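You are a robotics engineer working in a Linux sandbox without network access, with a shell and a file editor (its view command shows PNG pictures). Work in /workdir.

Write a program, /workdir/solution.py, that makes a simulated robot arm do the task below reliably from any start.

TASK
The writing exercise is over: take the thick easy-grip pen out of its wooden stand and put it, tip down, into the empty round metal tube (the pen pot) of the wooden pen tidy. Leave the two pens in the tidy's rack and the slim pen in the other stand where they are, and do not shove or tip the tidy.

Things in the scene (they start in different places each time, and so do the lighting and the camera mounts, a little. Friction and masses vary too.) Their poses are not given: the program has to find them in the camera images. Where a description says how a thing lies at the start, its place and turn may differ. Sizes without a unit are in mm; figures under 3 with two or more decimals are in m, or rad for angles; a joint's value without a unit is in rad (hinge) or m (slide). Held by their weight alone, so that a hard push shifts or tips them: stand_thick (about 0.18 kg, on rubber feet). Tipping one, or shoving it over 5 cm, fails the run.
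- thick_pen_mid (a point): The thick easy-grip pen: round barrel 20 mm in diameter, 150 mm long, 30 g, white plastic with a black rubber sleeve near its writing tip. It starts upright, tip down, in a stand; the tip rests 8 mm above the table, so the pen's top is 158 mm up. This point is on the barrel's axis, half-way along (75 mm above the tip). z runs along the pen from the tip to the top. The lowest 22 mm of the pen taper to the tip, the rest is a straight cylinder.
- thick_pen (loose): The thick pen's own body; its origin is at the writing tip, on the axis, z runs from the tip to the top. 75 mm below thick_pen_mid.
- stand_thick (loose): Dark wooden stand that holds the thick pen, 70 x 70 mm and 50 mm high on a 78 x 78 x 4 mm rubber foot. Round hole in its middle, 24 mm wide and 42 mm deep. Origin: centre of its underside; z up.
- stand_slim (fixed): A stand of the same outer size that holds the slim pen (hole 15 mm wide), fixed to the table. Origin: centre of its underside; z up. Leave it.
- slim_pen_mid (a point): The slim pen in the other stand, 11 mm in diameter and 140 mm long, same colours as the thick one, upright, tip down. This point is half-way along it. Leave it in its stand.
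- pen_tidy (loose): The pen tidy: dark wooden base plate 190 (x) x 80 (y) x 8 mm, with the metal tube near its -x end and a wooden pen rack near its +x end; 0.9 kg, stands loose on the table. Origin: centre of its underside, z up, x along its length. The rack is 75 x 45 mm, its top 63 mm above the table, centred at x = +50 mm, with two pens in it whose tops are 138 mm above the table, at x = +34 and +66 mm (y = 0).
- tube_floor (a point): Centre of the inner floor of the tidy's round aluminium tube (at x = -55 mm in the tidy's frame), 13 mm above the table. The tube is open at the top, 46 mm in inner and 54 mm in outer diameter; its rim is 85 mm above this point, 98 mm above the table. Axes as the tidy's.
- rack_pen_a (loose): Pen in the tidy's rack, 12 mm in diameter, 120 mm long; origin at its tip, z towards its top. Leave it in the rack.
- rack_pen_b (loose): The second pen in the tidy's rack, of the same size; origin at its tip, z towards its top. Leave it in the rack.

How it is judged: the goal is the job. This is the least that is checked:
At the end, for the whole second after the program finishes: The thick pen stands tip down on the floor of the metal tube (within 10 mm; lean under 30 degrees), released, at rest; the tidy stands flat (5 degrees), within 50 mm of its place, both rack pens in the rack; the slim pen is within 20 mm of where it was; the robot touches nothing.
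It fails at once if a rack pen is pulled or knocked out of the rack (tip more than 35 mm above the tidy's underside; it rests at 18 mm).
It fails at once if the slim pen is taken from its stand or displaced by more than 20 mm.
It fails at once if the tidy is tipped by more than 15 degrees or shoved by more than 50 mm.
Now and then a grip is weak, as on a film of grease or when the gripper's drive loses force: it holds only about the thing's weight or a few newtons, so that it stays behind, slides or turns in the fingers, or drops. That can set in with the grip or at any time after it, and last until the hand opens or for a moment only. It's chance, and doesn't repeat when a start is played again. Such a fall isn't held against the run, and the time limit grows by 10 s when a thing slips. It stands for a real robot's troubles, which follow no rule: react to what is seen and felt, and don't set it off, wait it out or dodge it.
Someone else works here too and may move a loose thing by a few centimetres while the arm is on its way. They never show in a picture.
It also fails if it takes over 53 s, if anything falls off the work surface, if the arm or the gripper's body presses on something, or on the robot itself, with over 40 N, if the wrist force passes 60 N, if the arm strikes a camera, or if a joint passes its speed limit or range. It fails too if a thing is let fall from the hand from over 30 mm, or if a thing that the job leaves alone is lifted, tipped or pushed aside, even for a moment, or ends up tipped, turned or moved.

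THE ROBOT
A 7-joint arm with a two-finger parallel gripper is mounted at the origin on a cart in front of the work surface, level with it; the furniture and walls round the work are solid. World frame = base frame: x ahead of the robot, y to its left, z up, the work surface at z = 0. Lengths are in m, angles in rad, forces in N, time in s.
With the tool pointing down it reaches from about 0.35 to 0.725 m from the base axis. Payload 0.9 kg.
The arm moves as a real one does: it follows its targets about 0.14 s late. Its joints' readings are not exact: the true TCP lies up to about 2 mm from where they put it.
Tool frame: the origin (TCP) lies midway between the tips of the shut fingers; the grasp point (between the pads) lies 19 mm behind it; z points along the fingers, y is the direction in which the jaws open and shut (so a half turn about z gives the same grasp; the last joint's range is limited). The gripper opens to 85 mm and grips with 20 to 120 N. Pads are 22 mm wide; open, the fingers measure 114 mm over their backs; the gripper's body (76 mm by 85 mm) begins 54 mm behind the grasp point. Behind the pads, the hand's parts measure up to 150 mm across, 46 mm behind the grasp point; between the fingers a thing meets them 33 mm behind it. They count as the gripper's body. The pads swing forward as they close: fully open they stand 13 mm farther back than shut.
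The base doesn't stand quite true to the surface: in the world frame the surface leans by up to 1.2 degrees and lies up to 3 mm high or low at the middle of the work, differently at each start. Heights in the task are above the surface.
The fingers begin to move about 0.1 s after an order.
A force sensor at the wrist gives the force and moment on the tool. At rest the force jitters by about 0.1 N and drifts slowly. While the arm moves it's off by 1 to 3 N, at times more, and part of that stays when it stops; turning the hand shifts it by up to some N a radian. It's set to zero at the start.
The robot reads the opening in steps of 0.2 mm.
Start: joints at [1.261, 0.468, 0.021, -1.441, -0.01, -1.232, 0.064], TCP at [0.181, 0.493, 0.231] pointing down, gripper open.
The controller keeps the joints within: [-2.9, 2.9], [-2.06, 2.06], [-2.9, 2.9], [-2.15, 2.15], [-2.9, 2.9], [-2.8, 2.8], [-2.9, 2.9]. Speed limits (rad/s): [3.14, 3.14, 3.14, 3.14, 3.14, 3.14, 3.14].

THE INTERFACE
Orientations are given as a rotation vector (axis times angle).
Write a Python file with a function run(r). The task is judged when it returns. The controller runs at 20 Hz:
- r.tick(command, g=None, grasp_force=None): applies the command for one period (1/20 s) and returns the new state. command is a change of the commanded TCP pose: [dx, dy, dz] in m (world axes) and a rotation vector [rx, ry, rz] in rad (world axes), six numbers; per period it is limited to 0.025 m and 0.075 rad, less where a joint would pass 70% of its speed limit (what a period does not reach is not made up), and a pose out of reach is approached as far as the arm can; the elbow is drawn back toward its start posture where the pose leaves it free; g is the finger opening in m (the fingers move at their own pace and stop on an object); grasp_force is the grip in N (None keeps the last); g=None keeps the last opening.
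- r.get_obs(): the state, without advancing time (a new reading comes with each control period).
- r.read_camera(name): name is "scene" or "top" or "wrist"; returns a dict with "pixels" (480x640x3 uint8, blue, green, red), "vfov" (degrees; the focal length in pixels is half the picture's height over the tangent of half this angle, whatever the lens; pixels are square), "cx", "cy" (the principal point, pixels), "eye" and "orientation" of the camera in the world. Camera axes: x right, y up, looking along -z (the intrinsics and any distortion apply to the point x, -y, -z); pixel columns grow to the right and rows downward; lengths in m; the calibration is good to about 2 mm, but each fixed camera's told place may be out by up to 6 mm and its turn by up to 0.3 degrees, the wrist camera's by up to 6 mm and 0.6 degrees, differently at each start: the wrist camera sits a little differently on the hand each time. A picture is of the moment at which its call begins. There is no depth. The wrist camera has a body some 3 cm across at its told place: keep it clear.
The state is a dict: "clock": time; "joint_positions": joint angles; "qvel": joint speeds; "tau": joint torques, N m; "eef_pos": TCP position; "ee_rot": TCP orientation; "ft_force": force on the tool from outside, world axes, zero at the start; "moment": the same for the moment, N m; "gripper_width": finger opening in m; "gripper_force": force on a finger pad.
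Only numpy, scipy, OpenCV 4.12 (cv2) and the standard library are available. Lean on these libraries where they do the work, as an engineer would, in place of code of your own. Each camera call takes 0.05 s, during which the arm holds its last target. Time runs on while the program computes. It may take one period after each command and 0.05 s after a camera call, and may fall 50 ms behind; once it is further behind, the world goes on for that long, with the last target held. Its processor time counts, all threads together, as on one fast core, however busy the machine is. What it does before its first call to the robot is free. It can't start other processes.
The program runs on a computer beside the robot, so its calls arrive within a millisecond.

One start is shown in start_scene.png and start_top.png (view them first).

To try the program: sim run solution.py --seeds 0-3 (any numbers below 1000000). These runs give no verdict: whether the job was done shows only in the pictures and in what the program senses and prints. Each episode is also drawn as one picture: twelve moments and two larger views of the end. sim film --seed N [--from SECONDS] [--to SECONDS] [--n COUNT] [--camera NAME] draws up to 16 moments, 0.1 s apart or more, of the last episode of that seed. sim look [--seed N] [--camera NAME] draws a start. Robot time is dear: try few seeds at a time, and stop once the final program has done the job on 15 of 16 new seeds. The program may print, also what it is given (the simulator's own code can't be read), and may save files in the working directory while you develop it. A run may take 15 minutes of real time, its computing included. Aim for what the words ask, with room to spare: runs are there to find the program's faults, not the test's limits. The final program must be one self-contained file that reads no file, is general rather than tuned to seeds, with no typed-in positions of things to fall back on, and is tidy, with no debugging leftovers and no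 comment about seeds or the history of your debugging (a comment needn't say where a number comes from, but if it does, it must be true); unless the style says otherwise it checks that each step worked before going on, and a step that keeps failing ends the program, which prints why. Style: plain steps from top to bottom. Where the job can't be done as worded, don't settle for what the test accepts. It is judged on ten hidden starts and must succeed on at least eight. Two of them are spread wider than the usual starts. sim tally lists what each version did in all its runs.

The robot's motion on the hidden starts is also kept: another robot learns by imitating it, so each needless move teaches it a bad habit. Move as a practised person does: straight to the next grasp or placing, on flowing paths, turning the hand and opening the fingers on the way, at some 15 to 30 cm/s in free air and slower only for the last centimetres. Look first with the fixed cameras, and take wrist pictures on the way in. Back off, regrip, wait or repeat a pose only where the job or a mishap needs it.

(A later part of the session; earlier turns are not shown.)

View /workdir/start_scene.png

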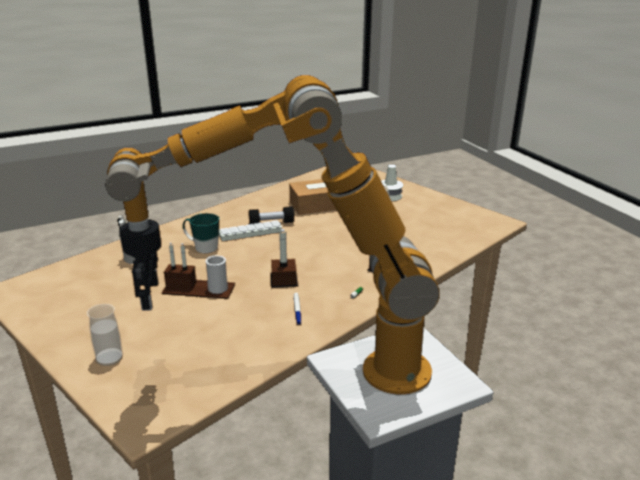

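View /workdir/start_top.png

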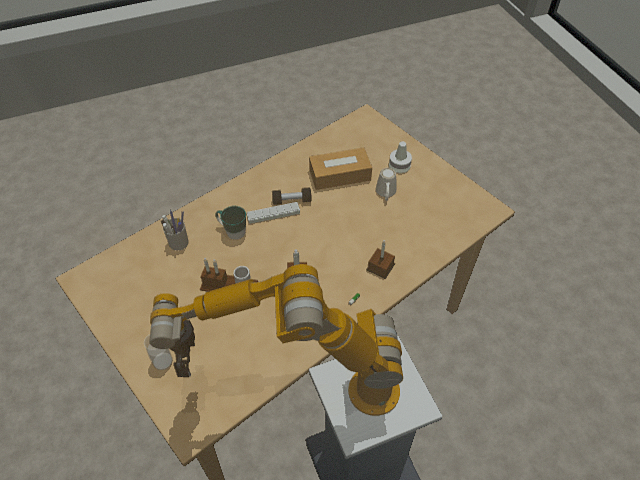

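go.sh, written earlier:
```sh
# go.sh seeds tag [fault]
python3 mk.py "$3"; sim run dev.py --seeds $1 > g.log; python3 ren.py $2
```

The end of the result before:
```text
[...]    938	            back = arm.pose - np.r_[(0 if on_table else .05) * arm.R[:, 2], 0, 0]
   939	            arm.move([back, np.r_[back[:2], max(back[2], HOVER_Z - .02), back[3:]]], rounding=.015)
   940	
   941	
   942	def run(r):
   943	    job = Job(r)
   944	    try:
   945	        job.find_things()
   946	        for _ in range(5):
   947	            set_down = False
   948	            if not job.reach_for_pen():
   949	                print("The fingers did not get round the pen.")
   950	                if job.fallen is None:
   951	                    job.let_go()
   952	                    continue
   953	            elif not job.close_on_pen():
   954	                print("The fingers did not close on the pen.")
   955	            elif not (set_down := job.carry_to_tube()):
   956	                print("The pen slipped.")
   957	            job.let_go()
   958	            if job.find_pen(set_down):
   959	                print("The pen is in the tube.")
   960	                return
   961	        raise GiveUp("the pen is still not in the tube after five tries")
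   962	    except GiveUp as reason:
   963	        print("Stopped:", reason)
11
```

```bash
cd /workdir; grep -n "^def \|^class \|    def " solution.py | awk -F: '{print $1": "$2}' | sed -n 25,90p; sed -n 262,720p solution.py | head -c 27000
```

```text
181:     def clear_of(self, solids)
188:     def ignore(self, solids)
193:     def support(self, solids, shifts)
208:     def edges(self, solids, reach)
257: def fit(views, shape_of, guess, spread, reaches=(12, 5, 3))
268:         def misses(s)
279: def search(views, shape, pose, yaws, reach, step=.003)
289: def pen_width(views, stand)
305: def survey(views)
331: def wrist_mount_error(shot, obs)
338: def pen_support(views, tips, axes, start=.027, others=())
357: def leaning_pen(views, floor, rim_height, play, leans, others)
366: def lying_pen(views, first_views, table_z, others)
391: def clutter(views, table_z)
402: def filled(solids)
431: def hand_rotation(pose)
435: def hand_pose(point, tool_point, heading, pitch)
442: def clearance(pose, points)
450: def kinematics(q)
461: def twist(p, R, pose)
465: def joints_after(q, waypoints, margin)
479: def lengths(poses)
483: def resample(waypoints, step)
490: def across(a, b)
497: class Arm
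498:     def __init__(self, robot)
504:     def step(self, target)
513:     def hold(self, seconds, until=lambda
519:     def move(self, waypoints, watch=None, creep=0., rounding=.03)
573: class GiveUp(Exception)
577: def gripped_pen(grip)
584: def grip_change(a, b)
588: def slope_along(axis, heading)
593: class Job
594:     def __init__(self, robot)
602:     def fixed_views(self)
605:     def wrist_view(self)
611:     def look_due(self, every)
614:     def find_things(self)
627:     def follow(self, view, shape_of, state, spread, shape, yaws)
636:     def follow_tidy(self, view)
643:     def follow_pen(self, view)
657:     def seen_grip(self, view, guess)
671:     def follow_grip(self, view)
677:     def pen(self)
680:     def lies_flat(self)
683:     def near_tube(self)
686:     def table_z(self)
689:     def recheck_tidy(self)
697:     def find_pen(self, set_down)
733:     def grasp_pose(self, heading, length, angle)
743:     def set_down_pose(self, heading, grip)
748:     def way_up(self, pose, z)
755:     def route_to_pen(self, grasp)
761:     def route_to_tube(self, start, goal, lift)
767:     def standing_things(self)
770:     def choose_set_down(self, q, start, grip, things, lift, margin)
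782:     def choose_grasp(self)
809:     def reach_for_pen(self)
816:         def watch(remaining)
845:     def close_on_pen(self)
865:     def holding(self)
868:     def carry_to_tube(self)
879:     def carry(self, lift)
888:         def watch(remaining)
922:     def put_back(self, start, first_grip)
    for reach in reaches:
        solids = shape_of(state)
        found = [(view, *edges) for view in views if (edges := view.edges(solids, reach))]
        if not found:
            return state, 0.

        def misses(s):
            corners = np.vstack([points for points, _ in shape_of(s)])
            return np.concatenate([((view.project(w @ corners) - at) * normal).sum(1) for view, w, normal, at, _ in found])

        clear = np.concatenate([f[-1] for f in found])
        step = least_squares(lambda d: np.r_[clear * misses(state + d * spread), 2 * (d + (state - guess) / spread)],
                             np.zeros(len(state)), loss="cauchy", f_scale=reach / 3, max_nfev=5).x
        state = state + step * spread
    return state, float(np.mean(clear * (np.abs(misses(state)) < 2)))


def search(views, shape, pose, yaws, reach, step=.003):
    """Best (score, pose) of a standing shape on a grid round the given pose."""
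    grid = np.arange(-reach, reach + step / 2, step)
    shifts = np.stack(np.meshgrid(grid, grid, [0]), -1).reshape(-1, 3)
    yaws = pose[3] + np.radians(yaws)
    scores = np.array([sum(v.support(standing(shape, np.r_[pose[:3], yaw]), shifts) for v in views) for yaw in yaws])
    i, k = np.unravel_index(scores.argmax(), scores.shape)
    return scores[i, k], np.r_[pose[:3] + shifts[k], yaws[i]]


def pen_width(views, stand):
    """Width of the pen in a stand, from the first view that has it against a clear background."""
    for view in views:
        widths = []
        across = unit(np.cross(stand[:3] - view.eye, UP))
        cuts = stand[:3] + np.arange(.080, .140, .004)[:, None, None] * UP + np.arange(-.026, .0261, .0005)[:, None] * across
        uv = np.float32(view.project(cuts))
        for pale, grey, open_ in zip(*(cv2.remap(m, uv, None, cv2.INTER_LINEAR)
                                       for m in (view.paleness, view.grey, view.table + view.wood))):
            if grey.max() > .6 and min(open_[:6].mean(), open_[-6:].mean()) > .7:
                widths.append(.0005 * np.sum(pale > (pale.max() + (pale[0] + pale[-1]) / 2) / 2))
        if len(widths) > 2:
            return np.median(widths)
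    return UNSURE_WIDTH


def survey(views):
    """Poses of the tidy, the thick pen's stand and the slim pen's stand from the fixed cameras, or None."""
    blobs = []
    for view in views:
        mask = cv2.morphologyEx(np.uint8(view.wood > .5), cv2.MORPH_OPEN, np.ones((3, 3)))
        _, _, stats, centres = cv2.connectedComponentsWithStats(mask)
        for (u, v, w, h, area), spot in zip(stats[1:], view.onto_plane(centres[1:], .03)):
            around = view.table[max(v - 8, 0):v + h + 8, max(u - 8, 0):u + w + 8]
            if area > 50 and .3 < np.hypot(*spot[:2]) < .8 and spot[0] > .1 and around.mean() > .25:
                blobs.append((area, np.r_[spot[:2], 0, 0]))
    spots = []
    for _, spot in sorted(blobs, key=lambda blob: -blob[0]):
        if len(spots) < 6 and all(np.linalg.norm(spot - other) > .06 for other in spots):
            spots.append(spot)
    tidies = [search(views, TIDY, spot, range(0, 360, 20), .075) for spot in spots]
    stands = [search(views, SLIM_IN_STAND, spot, range(0, 90, 15), .036) for spot in spots]
    layouts = [(tidy, *pair) for tidy in tidies for pair in itertools.combinations(stands, 2)]
    layouts = [layout for layout in layouts if min(score for score, _ in layout) > 10
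               and all(np.linalg.norm((a[1] - b[1])[:2]) > .09 for a, b in itertools.combinations(layout, 2))]
    if not layouts:
        return None
    tidy, *stands = (pose for _, pose in max(layouts, key=lambda layout: sum(score for score, _ in layout)))
    slim, thick = sorted(stands, key=lambda stand: pen_width(views, stand))
    return search(views, TIDY, tidy, range(-12, 13, 4), .012, .002)[1], thick, slim


def wrist_mount_error(shot, obs):
    """How far the wrist camera sits from its told place (tool frame), from where it sees the open pads."""
    R, view = Rot.from_rotvec(obs["ee_rot"]).as_matrix(), View(shot)
    return max((fit([view], lambda e: moved(OPEN_PADS, R, obs["eef_pos"] - R @ e), np.array([x, y, 0]), np.full(3, .004), (9, 4, 3))
                for x, y in itertools.product((-.0025, .0025), repeat=2)), key=lambda result: result[1])


def pen_support(views, tips, axes, start=.027, others=()):
    """How well the pictures show the pen at each (tip, axis), from `start` to its top: up to 1 per view.

    Nothing counts for it where the `others`, solids of its own colour, are seen."""
    along = np.linspace(start, .142, 12)
    points = tips[:, None] + along[:, None] * axes[:, None]
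    total = 0
    for view in views:
        side = .021 * unit(np.cross(points - view.eye, axes[:, None]))
        flanks = sum(view.at(m, points + d) for m in (view.table, view.wood) for d in (side, -side)) / 2
        table, wood, grey, light = (view.at(m, points) for m in (view.table, view.wood, view.grey, view.light))
        shade = np.median(light[:, along > SLEEVE_END], axis=1, keepdims=True)
        sleeve = ramp(shade - light, .1, .5) * (1 - table)
        if others:
            flanks = flanks * view.at(view.clear_of(others), points)
        total = total + (np.where(along < SLEEVE_END, sleeve, grey) * flanks - table - .3 * wood).mean(1)
    return total


def leaning_pen(views, floor, rim_height, play, leans, others):
    """Best (support, axis) of the pen standing in a holder and leaning on its rim."""
    azimuth, lean = (a.ravel() for a in np.meshgrid(np.radians(np.arange(0, 360, 15)), np.radians(leans)))
    axes = direction(azimuth, np.pi / 2 - lean)
    tips = floor + direction(azimuth, 0) * np.minimum(play - rim_height * np.tan(lean), 0)[:, None]
    support = pen_support(views, tips, axes, rim_height + .025, others)
    return support.max(), axes[support.argmax()]


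def lying_pen(views, first_views, table_z, others):
    """Best (support, state) of the pen lying on the table or propped on something, where no such thing was at first."""
    grid = np.mgrid[.1:.85:.006, -.7:.7:.006, 0:1].reshape(3, -1).T
    grid = grid[np.hypot(grid[:, 0], grid[:, 1]) < .85]
    grid = grid[np.max([v.at(v.table + v.wood, grid) for v in first_views], axis=0) > .5]
    states = []
    for slope in np.radians([0, 20, 35, 50]):
        middles = grid + (table_z + PEN_RADIUS + .07 * np.sin(slope)) * UP
        middles = middles[sum(v.at(v.grey, middles) - v.at(v.table, middles) for v in views) > .7]
        for azimuth, elevation in itertools.product(np.radians(np.arange(0, 360, 8)), {slope, -slope}):
            states.append(np.c_[middles, np.tile((azimuth, elevation), (len(middles), 1))])
    states = np.vstack(states)
    if not len(states):
        return 0, None
    axes = direction(states[:, 3], states[:, 4])
    rough = sum(v.at(v.grey - v.table, states[:, :3] + .06 * axes) + v.at(v.black - v.table, states[:, :3] - .045 * axes)
                + v.at(v.table, states[:, :3] + .095 * axes) for v in views)
    best = np.argsort(-rough)[:4000]
    states, axes = states[best], axes[best]
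    tips = states[:, :3] - PEN_LENGTH / 2 * axes
    support = (pen_support(views, tips, axes, others=others) - 3 * np.maximum(pen_support(first_views, tips, axes), 0)
               - .5 * np.abs(states[:, 4]))
    return support.max(), states[support.argmax()]


def clutter(views, table_z):
    """Points of whatever stands on the table: the columns that no view sees the table through."""
    columns = np.mgrid[.1:1:.005, -.75:.75:.005, 0:1].reshape(3, -1).T + table_z * UP
    bare = [cv2.erode(view.table, np.ones((5, 5))) for view in views]
    points = []
    for height in np.arange(.005, .17, .015):
        columns = columns[np.max([v.at(image, columns + height * UP) for v, image in zip(views, bare)], axis=0) < .5]
        points.append(columns + height * UP)
    return np.vstack(points)


def filled(solids):
    """Points about a centimetre apart throughout upright solids, and down to the table under them."""
    points = []
    for corners, _ in solids:
        low, high = corners.min(0), corners.max(0)
        grid = np.mgrid[low[0]:high[0]:.005, low[1]:high[1]:.005].reshape(2, -1).T
        grid = grid[Delaunay(corners[:, :2]).find_simplex(grid) >= 0]
        points += [np.c_[grid, np.full(len(grid), z)] for z in np.arange(high[2], 0, -.015)]
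    return np.vstack(points)


# ---------------------------------------------------------------- arm
# A hand pose is (x, y, z, heading, pitch): the jaws' axis stays level, the wrist camera is on the
# heading's side, and the fingers point `pitch` ahead of straight down.

GRASP_POINT = np.array([0, 0, -.019])
POSE_SCALE = np.array([1, 1, 1, .22, .22])      # metres of path that a radian counts for
CRUISE, NEAR_SPEED, CREEP = .27, .17, .016      # m/s
SPEED_UP, SLOW_DOWN = .7, .35                   # m/s^2
JOINT_LIMITS = np.array([2.9, 2.06, 2.9, 2.15, 2.9, 2.8, 2.9])
# Each joint's turn, its sense and the link after it, fitted to the arm's own readings.
LINKS = [(about_z, 1, (0, .0707, .2548)), (about_y, 1, (0, 0, .4409)), (about_z, 1, (0, -.0562, 0)),
         (about_y, -1, (0, 0, .3431)), (about_z, 1, (0, -.0437, 0)), (about_y, -1, (0, 0, .3023)), (about_z, 1, (0, 0, 0))]
# Centres and half sizes of boxes round the half-open fingers, knuckles, body, camera and wrist.
HAND = np.array([[(0, 0, -.022), (.011, .026, .021)], [(0, 0, -.075), (.019, .062, .032)],
                 [(0, 0, -.160), (.040, .043, .087)], [(.066, -.023, -.144), (.020, .020, .020)],
                 [(0, 0, -.300), (.060, .070, .060)]])


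def hand_rotation(pose):
    return about_z(pose[3]) @ about_y(-pose[4]) @ np.diag([1., -1, -1])


def hand_pose(point, tool_point, heading, pitch):
    """The pose that puts a point of the tool frame on a point of the world."""
    pose = np.r_[point, heading, pitch]
    pose[:3] -= hand_rotation(pose) @ tool_point
    return pose


def clearance(pose, points):
    """Distance from the hand to the nearest of the points, or to the table if that is nearer."""
    R = hand_rotation(pose)
    local = (points[np.linalg.norm(points - pose[:3], axis=1) < .42] - pose[:3]) @ R
    gaps = [(np.abs(local - centre) - half).max(1).min(initial=1) for centre, half in HAND]
    return min(gaps + [pose[2] + R[2] @ centre - np.abs(R[2]) @ half for centre, half in HAND[1:]])


def kinematics(q):
    """Tool position, tool rotation and Jacobian."""
    R, p, axes, origins = np.eye(3), np.zeros(3), [], []
    for angle, (turn, sense, link) in zip(q, LINKS):
        axes.append(sense * R[:, 2 if turn is about_z else 1])
        origins.append(p)
        R = R @ turn(sense * angle)
        p = p + R @ link
    return p, R @ about_z(np.pi), np.r_[np.cross(axes, p - np.array(origins)).T, np.transpose(axes)]


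def twist(p, R, pose):
    return np.r_[pose[:3] - p, cv2.Rodrigues(hand_rotation(pose) @ R.T)[0].ravel()]


def joints_after(q, waypoints, margin):
    """The joints at the end of a route, or None if it comes near a joint limit or a singular posture."""
    for pose in resample(waypoints, .02):
        before = q
        for pull in (.1, 0):
            p, R, J = kinematics(q)
            inverse = J.T @ np.linalg.inv(J @ J.T + 1e-5 * np.eye(6))
            elbow = np.r_[0, 0, -pull * q[2], 0, 0, 0, 0]
            q = q + elbow + inverse @ (twist(p, R, pose) - J @ elbow)
        if (np.abs(q) > JOINT_LIMITS - margin).any() or q[3] > -.3 - 2 * margin or np.abs(q - before).max() > .3:
            return None
    return q


def lengths(poses):
    return np.r_[0, np.cumsum(np.linalg.norm(np.diff(poses * POSE_SCALE, axis=0), axis=1))]


def resample(waypoints, step):
    waypoints = np.array(waypoints)
    arc = lengths(waypoints)
    places = np.linspace(0, arc[-1], int(arc[-1] / step) + 3)
    return np.transpose([np.interp(places, arc, column) for column in waypoints.T])


def across(a, b):
    """Waypoints from a to b: straight, but bowed out where that would pass close to the base."""
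    middle = (a + b)[:2] / 2
    bulge = max(0, min(.46, np.hypot(*a[:2]), np.hypot(*b[:2])) - np.hypot(*middle)) * np.r_[unit(middle), 0, 0, 0]
    return [a + t * (b - a) + 4 * t * (1 - t) * bulge for t in np.linspace(0, 1, 9)]


class Arm:
    def __init__(self, robot):
        self.robot, self.obs = robot, robot.get_obs()
        self.R = Rot.from_rotvec(self.obs["ee_rot"]).as_matrix()
        self.pose = np.r_[self.obs["eef_pos"], bearing(self.R[:, 0]), 0]        # as commanded
        self.opening, self.squeeze = None, None

    def step(self, target):
        """One period towards the target, cut short here so that the controller never has to."""
        change = twist(self.pose[:3], self.R, target)
        joints = np.linalg.pinv(kinematics(self.obs["joint_positions"])[2]) @ change
        share = 1 / max(1, np.linalg.norm(change[:3]) / .02, np.linalg.norm(change[3:]) / .07, np.abs(joints).max() / .08)
        pose = self.pose + share * (target - self.pose)
        self.obs = self.robot.tick(twist(self.pose[:3], self.R, pose), self.opening, self.squeeze)
        self.pose, self.R = pose, hand_rotation(pose)

    def hold(self, seconds, until=lambda: False):
        for _ in range(round(seconds * 20)):
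            self.step(self.pose)
            if until():
                break

    def move(self, waypoints, watch=None, creep=0., rounding=.03):
        """Follow a route with rounded corners, creeping over its last `creep` metres.

        watch(remaining) returns None, the pose where the route should now end, or a word that stops the
        move. Returns that word, or "touched" if the hand met something, or "arrived"."""
        path = resample([self.pose] + list(waypoints), .002)
        pad = int(2000 * rounding) + 1
        path = gaussian_filter1d(np.pad(path, ((pad, pad), (0, 0)), "reflect", reflect_type="odd"),
                                 rounding / .002, axis=0)[pad:-pad]
        arc = lengths(path)
        bend = np.linalg.norm(np.gradient(unit(np.gradient(path * POSE_SCALE, axis=0)), axis=0), axis=1) / .002
        limits = np.minimum(CRUISE, np.sqrt(.9 / (bend + 1e-3)))
        done, speed, shift, wanted = 0, 0, np.zeros(5), np.zeros(5)
        forces, clock = [], self.robot.get_obs()["clock"] - .05
        while done < arc[-1] or np.linalg.norm((path[-1] + wanted - self.pose) * POSE_SCALE) > .001:
            remaining = arc[-1] - done
            news = watch(remaining) if watch else None
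            if isinstance(news, str):
                return news
            if news is not None:
                wanted = news - path[-1]
            now = self.robot.get_obs()["clock"]
            dt, clock = np.clip(now - clock, .05, .1), now
            error = np.linalg.norm((wanted - shift) * POSE_SCALE)
            shift += (wanted - shift) * min(7 * dt, .15 * dt / max(error, 1e-6))
            limit = min(np.sqrt(limits ** 2 + 2 * SLOW_DOWN * np.abs(arc - done))[arc >= done - .002].min(),
                        np.sqrt(CREEP ** 2 + 2 * SLOW_DOWN * max(remaining - creep - speed * dt, 0)))
            if remaining < .10:
                limit = min(limit, NEAR_SPEED)
            if remaining < .13 and np.hypot(*(wanted - shift)[:2]) > .005:
                limit = 0                       # line up with the new place before going further in
            speed = np.clip(limit, speed - 2 * dt, speed + SPEED_UP * dt)
            done = min(done + speed * dt, arc[-1])
            self.step(np.array([np.interp(done, arc, column) for column in path.T]) + shift)
            forces.append(self.obs["ft_force"])
            push = forces[-1] - np.median(forces[-16:], axis=0)
            if push[2] > (2.5 if remaining < creep else 6) or np.hypot(*push[:2]) > 12:
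                self.step(np.r_[self.obs["eef_pos"] + .0005 * UP, self.pose[3:]])
                self.hold(.1)
                return "touched"
        return "arrived"


# ---------------------------------------------------------------- the job
# A grip is (offset, length, angle): the pen lies in the tool's x-z plane, `offset` beside the grasp
# point, with its tip `length` ahead of it and pointing `angle` from the fingers towards the camera.

GRIP_LENGTH = .127
GRIP_FORCE, HARD_GRIP_FORCE = 40, 90
HOVER_Z = .225                      # height of the finger tips over the table with an empty hand
CARRY_Z = .180                      # height of the pen's tip in flight, clear of the other pens
LEAN = np.radians(5)                # the pen is set down leaning, so that it has little way to topple


class GiveUp(Exception):
    pass


def gripped_pen(grip):
    """Tip and axis of the pen in the tool frame."""
    offset, length, angle = grip
    R = about_y(angle)
    return GRASP_POINT + R @ (offset, 0, length), -R[:, 2]


def grip_change(a, b):
    return np.linalg.norm(gripped_pen(a)[0] - gripped_pen(b)[0])


def slope_along(axis, heading):
    """How far the pen's tip points ahead of straight down, seen along the jaws' axis."""
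    return np.arctan2(-axis @ direction(heading, 0), axis[2])


class Job:
    def __init__(self, robot):
        self.robot, self.arm = robot, Arm(robot)
        self.mount_error, self.last_look = np.zeros(3), -1
        self.fallen = None                      # the pen's state once it is out of its stand
        self.clutter = np.zeros((0, 3))

    # --- looking

    def fixed_views(self):
        return [View(self.robot.read_camera(name)) for name in ("top", "scene")]

    def wrist_view(self):
        obs, shot = self.robot.get_obs(), self.robot.read_camera("wrist")
        self.last_look, self.arm.obs = obs["clock"], self.robot.get_obs()
        self.seen_from = Rot.from_rotvec(obs["ee_rot"]).as_matrix(), obs["eef_pos"]
        return View(shot, self.seen_from[0] @ self.mount_error)

    def look_due(self, every):
        return self.arm.obs["clock"] - self.last_look > every - .01

    def find_things(self):
        for _ in range(3):
            self.first_views = self.fixed_views()
            if layout := survey(self.first_views):
                break
        else:
            raise GiveUp("the tidy and the two stands are not in the fixed cameras' pictures")
        self.tidy, stand, self.slim_stand = layout
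        self.stand = np.r_[stand, 0, 0]
        error, quality = wrist_mount_error(self.robot.read_camera("wrist"), self.robot.get_obs())
        if quality > .25:
            self.mount_error = error

    def follow(self, view, shape_of, state, spread, shape, yaws):
        """The state of a standing thing from a wrist picture, searching round if it has been moved."""
        best, quality = fit([view], shape_of, state, spread)
        if quality < .55:
            pose = search([view], shape, state[:4], yaws, .06, .004)[1]
            pose = search([view], shape, pose, [0], .012)[1]
            best, quality = max((best, quality), fit([view], shape_of, np.r_[pose, state[4:]], spread), key=lambda f: f[1])
        return (best, True) if quality > .45 and abs(best[2]) < .016 else (state, False)

    def follow_tidy(self, view):
        if not view.sees(tube_floor(self.tidy) + .05 * UP):
            return False
        self.tidy, seen = self.follow(view, lambda pose: standing(TIDY, pose), self.tidy,
                                      np.array([.01, .01, .005, .2]), TIDY[:3], (-20, 0, 20))
        return seen

    def follow_pen(self, view):
        if self.fallen is None:
            if not view.sees(self.stand[:3] + .1 * UP):
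                return False
            self.stand, seen = self.follow(view, stand_with_pen, self.stand,
                                           np.array([.01, .01, .005, .2, .04, .04]), STAND, (-30, -15, 0, 15, 30, 45))
            return seen
        propped = not self.lies_flat()
        state, quality = fit([view], lambda s: pen_shape(*fallen_pen(s)), self.fallen,
                             np.array([.01, .01, .003 if propped else 1e-5, .2, .05 if propped else 1e-4]))
        if quality > .4:
            self.fallen = state
        return quality > .4

    def seen_grip(self, view, guess):
        """The grip as a wrist picture shows it, or None."""
        R, position = self.seen_from
        shape_of = lambda grip: moved(pen_shape(*gripped_pen(grip)), R, position)
        spread = np.array([.001, .012, .04])
        grip, quality = fit([view], shape_of, guess, spread, (12, 4))
        if quality < .3:
            grips = np.array([(guess[0], length, angle) for length in np.arange(.11, .17, .01)
                              for angle in np.arange(-1.8, 1.8, .06)])
            tips, axes = np.moveaxis(np.array([gripped_pen(g) for g in grips]), 1, 0)
            guess = grips[pen_support([view], position + tips @ R.T, axes @ R.T).argmax()]
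            grip, quality = fit([view], shape_of, guess, spread, (12, 4))
        return grip if quality > .3 else None

    def follow_grip(self, view):
        """If the pen has slid or turned in the fingers, allow for it and squeeze harder."""
        grip = self.seen_grip(view, self.grip + self.grip_bias)
        if grip is not None and grip_change(grip - self.grip_bias, self.grip) > .006:
            self.grip, self.arm.squeeze = grip - self.grip_bias, HARD_GRIP_FORCE

    def pen(self):
        return pen_in_stand(self.stand) if self.fallen is None else fallen_pen(self.fallen)

    def lies_flat(self):
        return self.fallen is not None and abs(self.fallen[4]) < .1

    def near_tube(self):
        return np.linalg.norm((self.arm.pose[:3] - tube_floor(self.tidy))[:2]) < .13

    def table_z(self):
        return (self.stand[2] + self.tidy[2]) / 2

    def recheck_tidy(self):
        """Look with the fixed cameras whether the tidy has been moved."""
        views = self.fixed_views()
        here = search(views, TIDY, self.tidy, [0], .009)[0]
        score, pose = search(views, TIDY, self.tidy, range(-24, 25, 6), .06)
        if score > here + 15 and np.linalg.norm((pose - self.tidy)[:2]) > .015:
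            self.tidy = pose

    def find_pen(self, set_down):
        """Find the pen once it has left the hand and come to rest. True if it is in the tube."""
        turns, last, deadline = [0, 0, .35, -.7], None, self.arm.obs["clock"] + 15
        while self.robot.get_obs()["clock"] < deadline:
            views = self.fixed_views() + [self.wrist_view()]
            self.follow_tidy(views[-1])
            others = [solid for solid in self.standing_things() if solid[1] == GREY]
            in_tube = leaning_pen(views, tube_floor(self.tidy), TUBE_RIM - TUBE_FLOOR, .013, (4, 9, 15, 21), others)[0]
            if set_down and in_tube > .15:
                return True
            in_stand, axis = leaning_pen(views, self.stand[:3] + .008 * UP, .042, .002, (0, 5, 10, 14, 18), others)
            lying, state = lying_pen(views, self.first_views, self.table_z(), others) if in_stand < 1.2 else (0, None)
            if in_stand > max(lying, in_tube, .5):
                self.fallen, self.stand[4:] = None, axis[:2] / axis[2]
                return False
            if lying > max(in_tube, .75):
                self.fallen = state
                if last is not None and np.linalg.norm(state[:3] - last) < .007:
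                    self.follow_pen(views[-1])
                    points = clutter(views + self.first_views, self.table_z())
                    tip, axis = self.pen()
                    nearest = tip + np.clip((points - tip) @ axis, 0, PEN_LENGTH)[:, None] * axis
                    self.clutter = points[np.linalg.norm(points - nearest, axis=1) > .016]
                    return False
```

```bash
cd /workdir && cat -n solution.py | sed -n 1,480p
```

```bash
cd /workdir && cat -n solution.py | sed -n 481,1000p
```

```bash
cd /workdir && cat go.sh harness.txt sm.py fin.py; sim tally
```

```text
     1	"""Move the thick pen from its stand into the metal tube of the pen tidy, tip down.
     2	
     3	The fixed cameras find the tidy and the two stands. The wrist camera follows the pen, and then the
     4	tube, on the way in. The pen is taken by its top end, lowered until it touches the tube's floor and
     5	let go. If it slips out of the hand, it is looked for and picked up again from where it is.
     6	"""
     7	import itertools
     8	
     9	import cv2
    10	import numpy as np
    11	from scipy.ndimage import gaussian_filter1d
    12	from scipy.optimize import least_squares
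    13	from scipy.spatial import Delaunay
    14	from scipy.spatial.transform import Rotation as Rot
    15	
    16	cv2.setNumThreads(1)
    17	
    18	# ---------------------------------------------------------------- shapes
    19	# A shape is a list of convex solids (corner points, colour class).
    20	
    21	WOOD, GREY, BLACK, PAD = 1, 2, 3, 4
    22	UP = np.array([0., 0., 1.])
    23	PEN_LENGTH, PEN_RADIUS = .150, .010
    24	UNSURE_WIDTH = .0135                # between the slim and the thick pen
    25	SLEEVE_END = .052                   # the black sleeve reaches this far from the tip
    26	TUBE_X, TUBE_FLOOR, TUBE_RIM = -.055, .013, .098
    27	
    28	
    29	def box(x, length, width, z0, z1):
    30	    return np.array(list(itertools.product((x - length / 2, x + length / 2), (-width / 2, width / 2), (z0, z1))))
    31	
    32	
    33	def rod(x, *rings):
    34	    """Upright solid of revolution through the (radius, height) rings."""
    35	    a = np.linspace(0, 2 * np.pi, 20, endpoint=False)
    36	    return np.vstack([np.c_[x + r * np.cos(a), r * np.sin(a), np.full(a.size, z)] for r, z in rings])
    37	
    38	
    39	STAND = [(box(0, .078, .078, 0, .004), WOOD), (box(0, .070, .070, .004, .050), WOOD)]
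    40	SLIM_IN_STAND = STAND + [(rod(0, (.0055, .055), (.0055, .146)), GREY)]
    41	TIDY = [(box(0, .190, .080, 0, .008), WOOD), (box(.050, .075, .045, .008, .063), WOOD),
    42	        (rod(TUBE_X, (.027, .008), (.027, TUBE_RIM)), GREY),
    43	        (rod(.034, (.006, .068), (.006, .136)), GREY), (rod(.066, (.006, .068), (.006, .136)), GREY)]
    44	BARREL = [(rod(0, (PEN_RADIUS, SLEEVE_END), (.0105, .136)), GREY), (rod(0, (.0053, .141), (.0053, PEN_LENGTH)), GREY)]
    45	PEN = [(rod(0, (.002, 0), (.009, .022)), GREY), (rod(0, (PEN_RADIUS, .022), (PEN_RADIUS, SLEEVE_END)), BLACK)] + BARREL
    46	OPEN_PADS = [(np.array([(x, side * y, z) for y in (.0426, .049) for x, z in
    47	                        ((-.011, -.052), (-.011, -.019), (-.008, -.0155), (.008, -.0155), (.011, -.019), (.011, -.052))]), PAD)
    48	             for side in (-1, 1)]
    49	SHUT_HAND = [(box(0, .022, .040, -.050, -.001), PAD), (box(0, .036, .120, -.100, -.050), PAD)]
    50	
    51	
    52	def about_z(angle):
    53	    c, s = np.cos(angle), np.sin(angle)
    54	    return np.array([[c, -s, 0], [s, c, 0], [0, 0, 1]])
    55	
    56	
    57	def about_y(angle):
    58	    c, s = np.cos(angle), np.sin(angle)
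    59	    return np.array([[c, 0, s], [0, 1, 0], [-s, 0, c]])
    60	
    61	
    62	def unit(v):
    63	    return v / np.maximum(np.linalg.norm(v, axis=-1, keepdims=True), 1e-9)
    64	
    65	
    66	def bearing(v):
    67	    return np.arctan2(v[1], v[0])
    68	
    69	
    70	def direction(azimuth, elevation):
    71	    return np.stack(np.broadcast_arrays(np.cos(elevation) * np.cos(azimuth), np.cos(elevation) * np.sin(azimuth),
    72	                                        np.sin(elevation)), -1)
    73	
    74	
    75	def moved(shape, R, origin):
    76	    return [(points @ R.T + origin, colour) for points, colour in shape]
    77	
    78	
    79	def standing(shape, pose):
    80	    """The shape at pose = (x, y, z, yaw)."""
    81	    return moved(shape, about_z(pose[3]), pose[:3])
    82	
    83	
    84	def pen_shape(tip, axis, parts=PEN):
    85	    towards = about_z(bearing(axis))
    86	    return moved(parts, towards @ about_y(np.arctan2(np.hypot(*axis[:2]), axis[2])) @ towards.T, tip)
    87	
    88	
    89	def pen_in_stand(state):
    90	    """Tip and axis of the pen; state = the stand's pose and the pen's slopes in x and y."""
    91	    axis = unit(np.r_[state[4:6], 1])
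    92	    return state[:3] + .044 * UP - .036 * axis / axis[2], axis
    93	
    94	
    95	def stand_with_pen(state):
    96	    return standing(STAND, state) + pen_shape(*pen_in_stand(state), BARREL)
    97	
    98	
    99	def fallen_pen(state):
   100	    """Tip and axis of the pen; state = its middle, and the azimuth and elevation of its axis."""
   101	    axis = direction(state[3], state[4])
   102	    return state[:3] - PEN_LENGTH / 2 * axis, axis
   103	
   104	
   105	def tube_floor(tidy):
   106	    return tidy[:3] + about_z(tidy[3]) @ (TUBE_X, 0, TUBE_FLOOR)
   107	
   108	
   109	# ---------------------------------------------------------------- vision
   110	
   111	def ramp(value, low, high):
   112	    return np.clip((value - low) / (high - low), 0, 1)
   113	
   114	
   115	class Colours:
   116	    """How far each pixel looks like table (lit or shaded), wood, grey or black. The lit table is (1, 1, 1)."""
   117	
   118	    def __init__(self, image, reddest):
   119	        b, g, r = cv2.split(np.maximum(image, .02))
   120	        self.light, red, blue = cv2.log(g), cv2.log(r / g), cv2.log(b / g)
   121	        cool = blue - red
   122	        dark = ramp(blue + 1.5 * red, -.04, .04) * ramp(-self.light, .25, .45)
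   123	        self.paleness, self.dark_red = b - r, red * dark
   124	        self.wood = dark * ramp(red, .25 * reddest, .5 * reddest)
   125	        self.grey = ramp(cool, .08, .24) * ramp(self.light, -1.45, -1.15) * ramp(red, -.4, -.3)
   126	        self.black = ramp(cool, -.05, .1) * ramp(-self.light, 1.15, 1.45)
   127	        self.table = ramp(-np.abs(cool), -.24, -.08) * ramp(self.light, -1.25, -.95) * (1 - self.wood)
   128	
   129	
   130	class View(Colours):
   131	    """One picture and its camera."""
   132	
   133	    def __init__(self, shot, eye_shift=0):
   134	        self.eye = shot["eye"] + eye_shift
   135	        self.R = Rot.from_rotvec(shot["orientation"]).as_matrix()
   136	        self.focal = 240 / np.tan(np.radians(shot["vfov"]) / 2)
   137	        self.centre = np.array([shot["cx"], shot["cy"]])
   138	        # Colours are taken relative to the lit table, which cancels the lighting.
   139	        image = cv2.GaussianBlur(shot["pixels"].astype(np.float32) + 4, (5, 5), .8)
   140	        u, v = np.mgrid[4:640:8, 4:480:8].reshape(2, -1)
   141	        spots = self.onto_plane(np.c_[u, v], 0)
   142	        work_area = (np.abs(np.hypot(spots[:, 0], spots[:, 1]) - .56) < .2) & (spots[:, 0] > .25)
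   143	        sample = image[v, u][work_area if work_area.sum() > 100 else slice(None)]
   144	        warmth = np.log(sample[:, 2] / sample[:, 0])
   145	        warm = sample[warmth >= min(.6 * np.percentile(warmth, 60), warmth.max())]
   146	        table = np.median(warm[warm[:, 0] >= np.percentile(warm[:, 0], 40)], axis=0)
   147	        self.image = cv2.transform(image, np.diag(1 / table))
   148	        self.reddest = float(np.clip(np.percentile(Colours(sample[None] / table, .15).dark_red, 99), .15, .4))
   149	        super().__init__(self.image, self.reddest)
   150	        self.visible = np.ones((480, 640), np.uint8)
   151	
   152	    def project(self, points):
   153	        q = (points - self.eye) @ self.R
   154	        return self.centre + self.focal * q[..., :2] * (1, -1) / np.maximum(-q[..., 2:], .02)
   155	
   156	    def onto_plane(self, uv, z):
   157	        rays = np.c_[(uv - self.centre) * (1, -1) / self.focal, -np.ones(len(uv))] @ self.R.T
   158	        return self.eye + rays * (z - self.eye[2]) / np.minimum(rays[:, 2:], -1e-3)
   159	
   160	    def at(self, image, points):
   161	        """The image's values at points in space; 0 outside the picture."""
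   162	        u, v = np.moveaxis(np.rint(self.project(points)).astype(int), -1, 0)
   163	        return image[np.clip(v, 0, 479), np.clip(u, 0, 639)] * ((0 <= u) & (u < 640) & (0 <= v) & (v < 480))
   164	
   165	    def sees(self, point, margin=40):
   166	        u, v = self.project(point)
   167	        return margin < u < 640 - margin and margin < v < 480 - margin
   168	
   169	    def paint(self, solids):
   170	        """The solids' numbers (from 1) as this camera sees them, and the top left pixel of that patch."""
   171	        outlines = [np.clip(self.project(points), -200, 840) for points, _ in solids]
   172	        corner = np.floor(np.vstack(outlines).min(0)).astype(int) - 4
   173	        size = np.ceil(np.vstack(outlines).max(0)).astype(int) + 5 - corner
   174	        patch = np.zeros(size[::-1], np.uint8)
   175	        far = [np.inf if colour == WOOD and np.ptp(p[:, 2]) < .009 else np.linalg.norm(p.mean(0) - self.eye)
   176	               for p, colour in solids]
   177	        for k in np.argsort(far)[::-1]:
   178	            cv2.fillConvexPoly(patch, cv2.convexHull(np.int32((outlines[k] - corner) * 16)), int(k) + 1, shift=4)
   179	        return patch, corner
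   180	
   181	    def clear_of(self, solids):
   182	        """An image that is 0 on and just round the solids, and 1 elsewhere."""
   183	        image = np.ones((480, 640), np.uint8)
   184	        for points, _ in solids:
   185	            cv2.fillConvexPoly(image, cv2.convexHull(np.int32(np.clip(self.project(points), -200, 840))), 0)
   186	        return cv2.erode(image, np.ones((5, 5)))
   187	
   188	    def ignore(self, solids):
   189	        """Disregard the part of the picture that the solids cover."""
   190	        self.visible = self.clear_of(solids)
   191	        self.wood, self.grey, self.table = (image * self.visible for image in (self.wood, self.grey, self.table))
   192	
   193	    def support(self, solids, shifts):
   194	        """The area (cm^2) that speaks for the solids less the area against, for each small shift of them."""
   195	        patch, corner = self.paint(solids)
   196	        colours = np.array([0] + [colour for _, colour in solids])[patch]
   197	        middle = solids[0][0].mean(0) + .03 * UP
   198	        steps = np.rint(self.project(middle + shifts) - self.project(middle)).astype(int)
   199	        low, high = steps.min(0), steps.max(0)
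   200	        crop = np.float32(np.c_[np.eye(2), -corner - low])
   201	        wood, grey, table = (cv2.warpAffine(m, crop, tuple(patch.shape[::-1] + high - low), flags=cv2.INTER_NEAREST)
   202	                             for m in (self.wood, self.grey, self.table))
   203	        score = cv2.matchTemplate(wood - table - .5 * grey, np.float32(colours == WOOD), cv2.TM_CCORR)
   204	        if (colours == GREY).any():
   205	            score += cv2.matchTemplate(.7 * grey - table - wood, np.float32(colours == GREY), cv2.TM_CCORR)
   206	        return score[tuple((steps - low).T[::-1])] * (100 * np.linalg.norm(middle - self.eye) / self.focal) ** 2
   207	
   208	    def edges(self, solids, reach):
   209	        """Look for the solids' outlines within `reach` pixels.
   210	
   211	        Returns the outline points as weights on the solids' corners, their normals,
   212	        where the picture has them, and how clearly."""
   213	        patch, corner = self.paint(solids)
   214	        colours = np.array([0] + [colour for _, colour in solids])
   215	        starts = np.cumsum([0] + [len(points) for points, _ in solids])
   216	        along = np.arange(-reach - 3, reach + 4)
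   217	        # Every shape has nearly black parts; whatever they show above that is haze on the lens.
   218	        covered = np.clip(np.argwhere(patch)[::5] + corner[::-1], 0, (479, 639))
   219	        haze = float(np.clip(np.percentile(self.image[(*covered.T, 1)], 3) - .17, 0, .35)) if len(covered) else 0
   220	        rows = []
   221	        for k, (points, colour) in enumerate(solids):
   222	            uv = self.project(points)
   223	            hull = cv2.convexHull(np.float32(uv), returnPoints=False).ravel()
   224	            ring = np.r_[hull, hull[0]]
   225	            arc = np.r_[0, np.cumsum(np.linalg.norm(np.diff(uv[ring], axis=0), axis=1))]
   226	            if arc[-1] < 10:
   227	                continue
   228	            place = np.interp(np.arange(1, arc[-1], max(3, arc[-1] / 90)), arc, np.arange(len(ring)))
   229	            i, j, t = ring[place.astype(int)], ring[place.astype(int) + 1], place % 1
   230	            weights = np.zeros((len(t), starts[-1]))
   231	            weights[np.arange(len(t)), starts[k] + i] = 1 - t
   232	            weights[np.arange(len(t)), starts[k] + j] = t
   233	            spots = weights[:, starts[k]:starts[k + 1]] @ points
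   234	            at = self.project(spots)
   235	            normal = (uv[j] - uv[i])[:, ::-1] * (1, -1)
   236	            normal /= np.linalg.norm(normal, axis=1, keepdims=True)
   237	            inner, outer = (patch[tuple(np.clip(np.rint(at + d * normal - corner).astype(int)[:, ::-1], 0,
   238	                                                np.array(patch.shape) - 1).T)] for d in (-2, 2))
   239	            shown = (inner == k + 1) & (colours[outer] != colour) & (self.at(self.visible, spots) > 0)
   240	            if colour == WOOD:
   241	                shown &= outer == 0
   242	            if not shown.any():
   243	                continue
   244	            weights, at, normal = weights[shown], at[shown], normal[shown]
   245	            line = np.float32(at[:, None] + along[:, None] * normal[:, None])
   246	            cut = cv2.remap(self.image, line, None, cv2.INTER_LINEAR, borderMode=cv2.BORDER_REPLICATE)
   247	            seen = Colours((cut - haze) / (1 - haze), self.reddest)
   248	            inside = {WOOD: -seen.table - seen.grey, GREY: seen.grey, BLACK: seen.black, PAD: -2 * cut[..., 1]}[colour]
   249	            drop = cv2.filter2D(inside, -1, np.float32([[.2, .4, .4, 0, -.4, -.4, -.2]]))[:, 3:-3]
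   250	            best = np.clip((drop * (1 - .3 * (along[3:-3] / reach) ** 2)).argmax(1), 1, 2 * reach - 1)
   251	            near = np.maximum(np.take_along_axis(drop, best[:, None] + (-1, 0, 1), 1), 1e-3)
   252	            offset = best - reach + (near[:, 2] - near[:, 0]) / near.sum(1)
   253	            rows.append((weights, normal, at + offset[:, None] * normal, ramp(near[:, 1], .25, .6)))
   254	        return [np.concatenate(column) for column in zip(*rows)]
   255	
   256	
   257	def fit(views, shape_of, guess, spread, reaches=(12, 5, 3)):
   258	    """Fit shape_of(state) to the outlines in the views; `spread` is how far the state may be from the guess.
   259	
   260	    Returns the state and the share of the outline that was found where the state puts it."""
   261	    state = np.array(guess, float)
   262	    for reach in reaches:
   263	        solids = shape_of(state)
   264	        found = [(view, *edges) for view in views if (edges := view.edges(solids, reach))]
   265	        if not found:
   266	            return state, 0.
   267	
   268	        def misses(s):
   269	            corners = np.vstack([points for points, _ in shape_of(s)])
   270	            return np.concatenate([((view.project(w @ corners) - at) * normal).sum(1) for view, w, normal, at, _ in found])
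   271	
   272	        clear = np.concatenate([f[-1] for f in found])
   273	        step = least_squares(lambda d: np.r_[clear * misses(state + d * spread), 2 * (d + (state - guess) / spread)],
   274	                             np.zeros(len(state)), loss="cauchy", f_scale=reach / 3, max_nfev=5).x
   275	        state = state + step * spread
   276	    return state, float(np.mean(clear * (np.abs(misses(state)) < 2)))
   277	
   278	
   279	def search(views, shape, pose, yaws, reach, step=.003):
   280	    """Best (score, pose) of a standing shape on a grid round the given pose."""
   281	    grid = np.arange(-reach, reach + step / 2, step)
   282	    shifts = np.stack(np.meshgrid(grid, grid, [0]), -1).reshape(-1, 3)
   283	    yaws = pose[3] + np.radians(yaws)
   284	    scores = np.array([sum(v.support(standing(shape, np.r_[pose[:3], yaw]), shifts) for v in views) for yaw in yaws])
   285	    i, k = np.unravel_index(scores.argmax(), scores.shape)
   286	    return scores[i, k], np.r_[pose[:3] + shifts[k], yaws[i]]
   287	
   288	
   289	def pen_width(views, stand):
   290	    """Width of the pen in a stand, from the first view that has it against a clear background."""
   291	    for view in views:
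   292	        widths = []
   293	        across = unit(np.cross(stand[:3] - view.eye, UP))
   294	        cuts = stand[:3] + np.arange(.080, .140, .004)[:, None, None] * UP + np.arange(-.026, .0261, .0005)[:, None] * across
   295	        uv = np.float32(view.project(cuts))
   296	        for pale, grey, open_ in zip(*(cv2.remap(m, uv, None, cv2.INTER_LINEAR)
   297	                                       for m in (view.paleness, view.grey, view.table + view.wood))):
   298	            if grey.max() > .6 and min(open_[:6].mean(), open_[-6:].mean()) > .7:
   299	                widths.append(.0005 * np.sum(pale > (pale.max() + (pale[0] + pale[-1]) / 2) / 2))
   300	        if len(widths) > 2:
   301	            return np.median(widths)
   302	    return UNSURE_WIDTH
   303	
   304	
   305	def survey(views):
   306	    """Poses of the tidy, the thick pen's stand and the slim pen's stand from the fixed cameras, or None."""
   307	    blobs = []
   308	    for view in views:
   309	        mask = cv2.morphologyEx(np.uint8(view.wood > .5), cv2.MORPH_OPEN, np.ones((3, 3)))
   310	        _, _, stats, centres = cv2.connectedComponentsWithStats(mask)
   311	        for (u, v, w, h, area), spot in zip(stats[1:], view.onto_plane(centres[1:], .03)):
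   312	            around = view.table[max(v - 8, 0):v + h + 8, max(u - 8, 0):u + w + 8]
   313	            if area > 50 and .3 < np.hypot(*spot[:2]) < .8 and spot[0] > .1 and around.mean() > .25:
   314	                blobs.append((area, np.r_[spot[:2], 0, 0]))
   315	    spots = []
   316	    for _, spot in sorted(blobs, key=lambda blob: -blob[0]):
   317	        if len(spots) < 6 and all(np.linalg.norm(spot - other) > .06 for other in spots):
   318	            spots.append(spot)
   319	    tidies = [search(views, TIDY, spot, range(0, 360, 20), .075) for spot in spots]
   320	    stands = [search(views, SLIM_IN_STAND, spot, range(0, 90, 15), .036) for spot in spots]
   321	    layouts = [(tidy, *pair) for tidy in tidies for pair in itertools.combinations(stands, 2)]
   322	    layouts = [layout for layout in layouts if min(score for score, _ in layout) > 10
   323	               and all(np.linalg.norm((a[1] - b[1])[:2]) > .09 for a, b in itertools.combinations(layout, 2))]
   324	    if not layouts:
   325	        return None
   326	    tidy, *stands = (pose for _, pose in max(layouts, key=lambda layout: sum(score for score, _ in layout)))
   327	    slim, thick = sorted(stands, key=lambda stand: pen_width(views, stand))
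   328	    return search(views, TIDY, tidy, range(-12, 13, 4), .012, .002)[1], thick, slim
   329	
   330	
   331	def wrist_mount_error(shot, obs):
   332	    """How far the wrist camera sits from its told place (tool frame), from where it sees the open pads."""
   333	    R, view = Rot.from_rotvec(obs["ee_rot"]).as_matrix(), View(shot)
   334	    return max((fit([view], lambda e: moved(OPEN_PADS, R, obs["eef_pos"] - R @ e), np.array([x, y, 0]), np.full(3, .004), (9, 4, 3))
   335	                for x, y in itertools.product((-.0025, .0025), repeat=2)), key=lambda result: result[1])
   336	
   337	
   338	def pen_support(views, tips, axes, start=.027, others=()):
   339	    """How well the pictures show the pen at each (tip, axis), from `start` to its top: up to 1 per view.
   340	
   341	    Nothing counts for it where the `others`, solids of its own colour, are seen."""
   342	    along = np.linspace(start, .142, 12)
   343	    points = tips[:, None] + along[:, None] * axes[:, None]
   344	    total = 0
   345	    for view in views:
   346	        side = .021 * unit(np.cross(points - view.eye, axes[:, None]))
   347	        flanks = sum(view.at(m, points + d) for m in (view.table, view.wood) for d in (side, -side)) / 2
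   348	        table, wood, grey, light = (view.at(m, points) for m in (view.table, view.wood, view.grey, view.light))
   349	        shade = np.median(light[:, along > SLEEVE_END], axis=1, keepdims=True)
   350	        sleeve = ramp(shade - light, .1, .5) * (1 - table)
   351	        if others:
   352	            flanks = flanks * view.at(view.clear_of(others), points)
   353	        total = total + (np.where(along < SLEEVE_END, sleeve, grey) * flanks - table - .3 * wood).mean(1)
   354	    return total
   355	
   356	
   357	def leaning_pen(views, floor, rim_height, play, leans, others):
   358	    """Best (support, axis) of the pen standing in a holder and leaning on its rim."""
   359	    azimuth, lean = (a.ravel() for a in np.meshgrid(np.radians(np.arange(0, 360, 15)), np.radians(leans)))
   360	    axes = direction(azimuth, np.pi / 2 - lean)
   361	    tips = floor + direction(azimuth, 0) * np.minimum(play - rim_height * np.tan(lean), 0)[:, None]
   362	    support = pen_support(views, tips, axes, rim_height + .025, others)
   363	    return support.max(), axes[support.argmax()]
   364	
   365	
   366	def lying_pen(views, first_views, table_z, others):
   367	    """Best (support, state) of the pen lying on the table or propped on something, where no such thing was at first."""
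   368	    grid = np.mgrid[.1:.85:.006, -.7:.7:.006, 0:1].reshape(3, -1).T
   369	    grid = grid[np.hypot(grid[:, 0], grid[:, 1]) < .85]
   370	    grid = grid[np.max([v.at(v.table + v.wood, grid) for v in first_views], axis=0) > .5]
   371	    states = []
   372	    for slope in np.radians([0, 20, 35, 50]):
   373	        middles = grid + (table_z + PEN_RADIUS + .07 * np.sin(slope)) * UP
   374	        middles = middles[sum(v.at(v.grey, middles) - v.at(v.table, middles) for v in views) > .7]
   375	        for azimuth, elevation in itertools.product(np.radians(np.arange(0, 360, 8)), {slope, -slope}):
   376	            states.append(np.c_[middles, np.tile((azimuth, elevation), (len(middles), 1))])
   377	    states = np.vstack(states)
   378	    if not len(states):
   379	        return 0, None
   380	    axes = direction(states[:, 3], states[:, 4])
   381	    rough = sum(v.at(v.grey - v.table, states[:, :3] + .06 * axes) + v.at(v.black - v.table, states[:, :3] - .045 * axes)
   382	                + v.at(v.table, states[:, :3] + .095 * axes) for v in views)
   383	    best = np.argsort(-rough)[:4000]
   384	    states, axes = states[best], axes[best]
   385	    tips = states[:, :3] - PEN_LENGTH / 2 * axes
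   386	    support = (pen_support(views, tips, axes, others=others) - 3 * np.maximum(pen_support(first_views, tips, axes), 0)
   387	               - .5 * np.abs(states[:, 4]))
   388	    return support.max(), states[support.argmax()]
   389	
   390	
   391	def clutter(views, table_z):
   392	    """Points of whatever stands on the table: the columns that no view sees the table through."""
   393	    columns = np.mgrid[.1:1:.005, -.75:.75:.005, 0:1].reshape(3, -1).T + table_z * UP
   394	    bare = [cv2.erode(view.table, np.ones((5, 5))) for view in views]
   395	    points = []
   396	    for height in np.arange(.005, .17, .015):
   397	        columns = columns[np.max([v.at(image, columns + height * UP) for v, image in zip(views, bare)], axis=0) < .5]
   398	        points.append(columns + height * UP)
   399	    return np.vstack(points)
   400	
   401	
   402	def filled(solids):
   403	    """Points about a centimetre apart throughout upright solids, and down to the table under them."""
   404	    points = []
   405	    for corners, _ in solids:
   406	        low, high = corners.min(0), corners.max(0)
   407	        grid = np.mgrid[low[0]:high[0]:.005, low[1]:high[1]:.005].reshape(2, -1).T
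   408	        grid = grid[Delaunay(corners[:, :2]).find_simplex(grid) >= 0]
   409	        points += [np.c_[grid, np.full(len(grid), z)] for z in np.arange(high[2], 0, -.015)]
   410	    return np.vstack(points)
   411	
   412	
   413	# ---------------------------------------------------------------- arm
   414	# A hand pose is (x, y, z, heading, pitch): the jaws' axis stays level, the wrist camera is on the
   415	# heading's side, and the fingers point `pitch` ahead of straight down.
   416	
   417	GRASP_POINT = np.array([0, 0, -.019])
   418	POSE_SCALE = np.array([1, 1, 1, .22, .22])      # metres of path that a radian counts for
   419	CRUISE, NEAR_SPEED, CREEP = .27, .17, .016      # m/s
   420	SPEED_UP, SLOW_DOWN = .7, .35                   # m/s^2
   421	JOINT_LIMITS = np.array([2.9, 2.06, 2.9, 2.15, 2.9, 2.8, 2.9])
   422	# Each joint's turn, its sense and the link after it, fitted to the arm's own readings.
   423	LINKS = [(about_z, 1, (0, .0707, .2548)), (about_y, 1, (0, 0, .4409)), (about_z, 1, (0, -.0562, 0)),
   424	         (about_y, -1, (0, 0, .3431)), (about_z, 1, (0, -.0437, 0)), (about_y, -1, (0, 0, .3023)), (about_z, 1, (0, 0, 0))]
   425	# Centres and half sizes of boxes round the half-open fingers, knuckles, body, camera and wrist.
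   426	HAND = np.array([[(0, 0, -.022), (.011, .026, .021)], [(0, 0, -.075), (.019, .062, .032)],
   427	                 [(0, 0, -.160), (.040, .043, .087)], [(.066, -.023, -.144), (.020, .020, .020)],
   428	                 [(0, 0, -.300), (.060, .070, .060)]])
   429	
   430	
   431	def hand_rotation(pose):
   432	    return about_z(pose[3]) @ about_y(-pose[4]) @ np.diag([1., -1, -1])
   433	
   434	
   435	def hand_pose(point, tool_point, heading, pitch):
   436	    """The pose that puts a point of the tool frame on a point of the world."""
   437	    pose = np.r_[point, heading, pitch]
   438	    pose[:3] -= hand_rotation(pose) @ tool_point
   439	    return pose
   440	
   441	
   442	def clearance(pose, points):
   443	    """Distance from the hand to the nearest of the points, or to the table if that is nearer."""
   444	    R = hand_rotation(pose)
   445	    local = (points[np.linalg.norm(points - pose[:3], axis=1) < .42] - pose[:3]) @ R
   446	    gaps = [(np.abs(local - centre) - half).max(1).min(initial=1) for centre, half in HAND]
   447	    return min(gaps + [pose[2] + R[2] @ centre - np.abs(R[2]) @ half for centre, half in HAND[1:]])
   448	
   449	
   450	def kinematics(q):
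   451	    """Tool position, tool rotation and Jacobian."""
   452	    R, p, axes, origins = np.eye(3), np.zeros(3), [], []
   453	    for angle, (turn, sense, link) in zip(q, LINKS):
   454	        axes.append(sense * R[:, 2 if turn is about_z else 1])
   455	        origins.append(p)
   456	        R = R @ turn(sense * angle)
   457	        p = p + R @ link
   458	    return p, R @ about_z(np.pi), np.r_[np.cross(axes, p - np.array(origins)).T, np.transpose(axes)]
   459	
   460	
   461	def twist(p, R, pose):
   462	    return np.r_[pose[:3] - p, cv2.Rodrigues(hand_rotation(pose) @ R.T)[0].ravel()]
   463	
   464	
   465	def joints_after(q, waypoints, margin):
   466	    """The joints at the end of a route, or None if it comes near a joint limit or a singular posture."""
   467	    for pose in resample(waypoints, .02):
   468	        before = q
   469	        for pull in (.1, 0):
   470	            p, R, J = kinematics(q)
   471	            inverse = J.T @ np.linalg.inv(J @ J.T + 1e-5 * np.eye(6))
   472	            elbow = np.r_[0, 0, -pull * q[2], 0, 0, 0, 0]
   473	            q = q + elbow + inverse @ (twist(p, R, pose) - J @ elbow)
   474	        if (np.abs(q) > JOINT_LIMITS - margin).any() or q[3] > -.3 - 2 * margin or np.abs(q - before).max() > .3:
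   475	            return None
   476	    return q
   477	
   478	
   479	def lengths(poses):
   480	    return np.r_[0, np.cumsum(np.linalg.norm(np.diff(poses * POSE_SCALE, axis=0), axis=1))]
```

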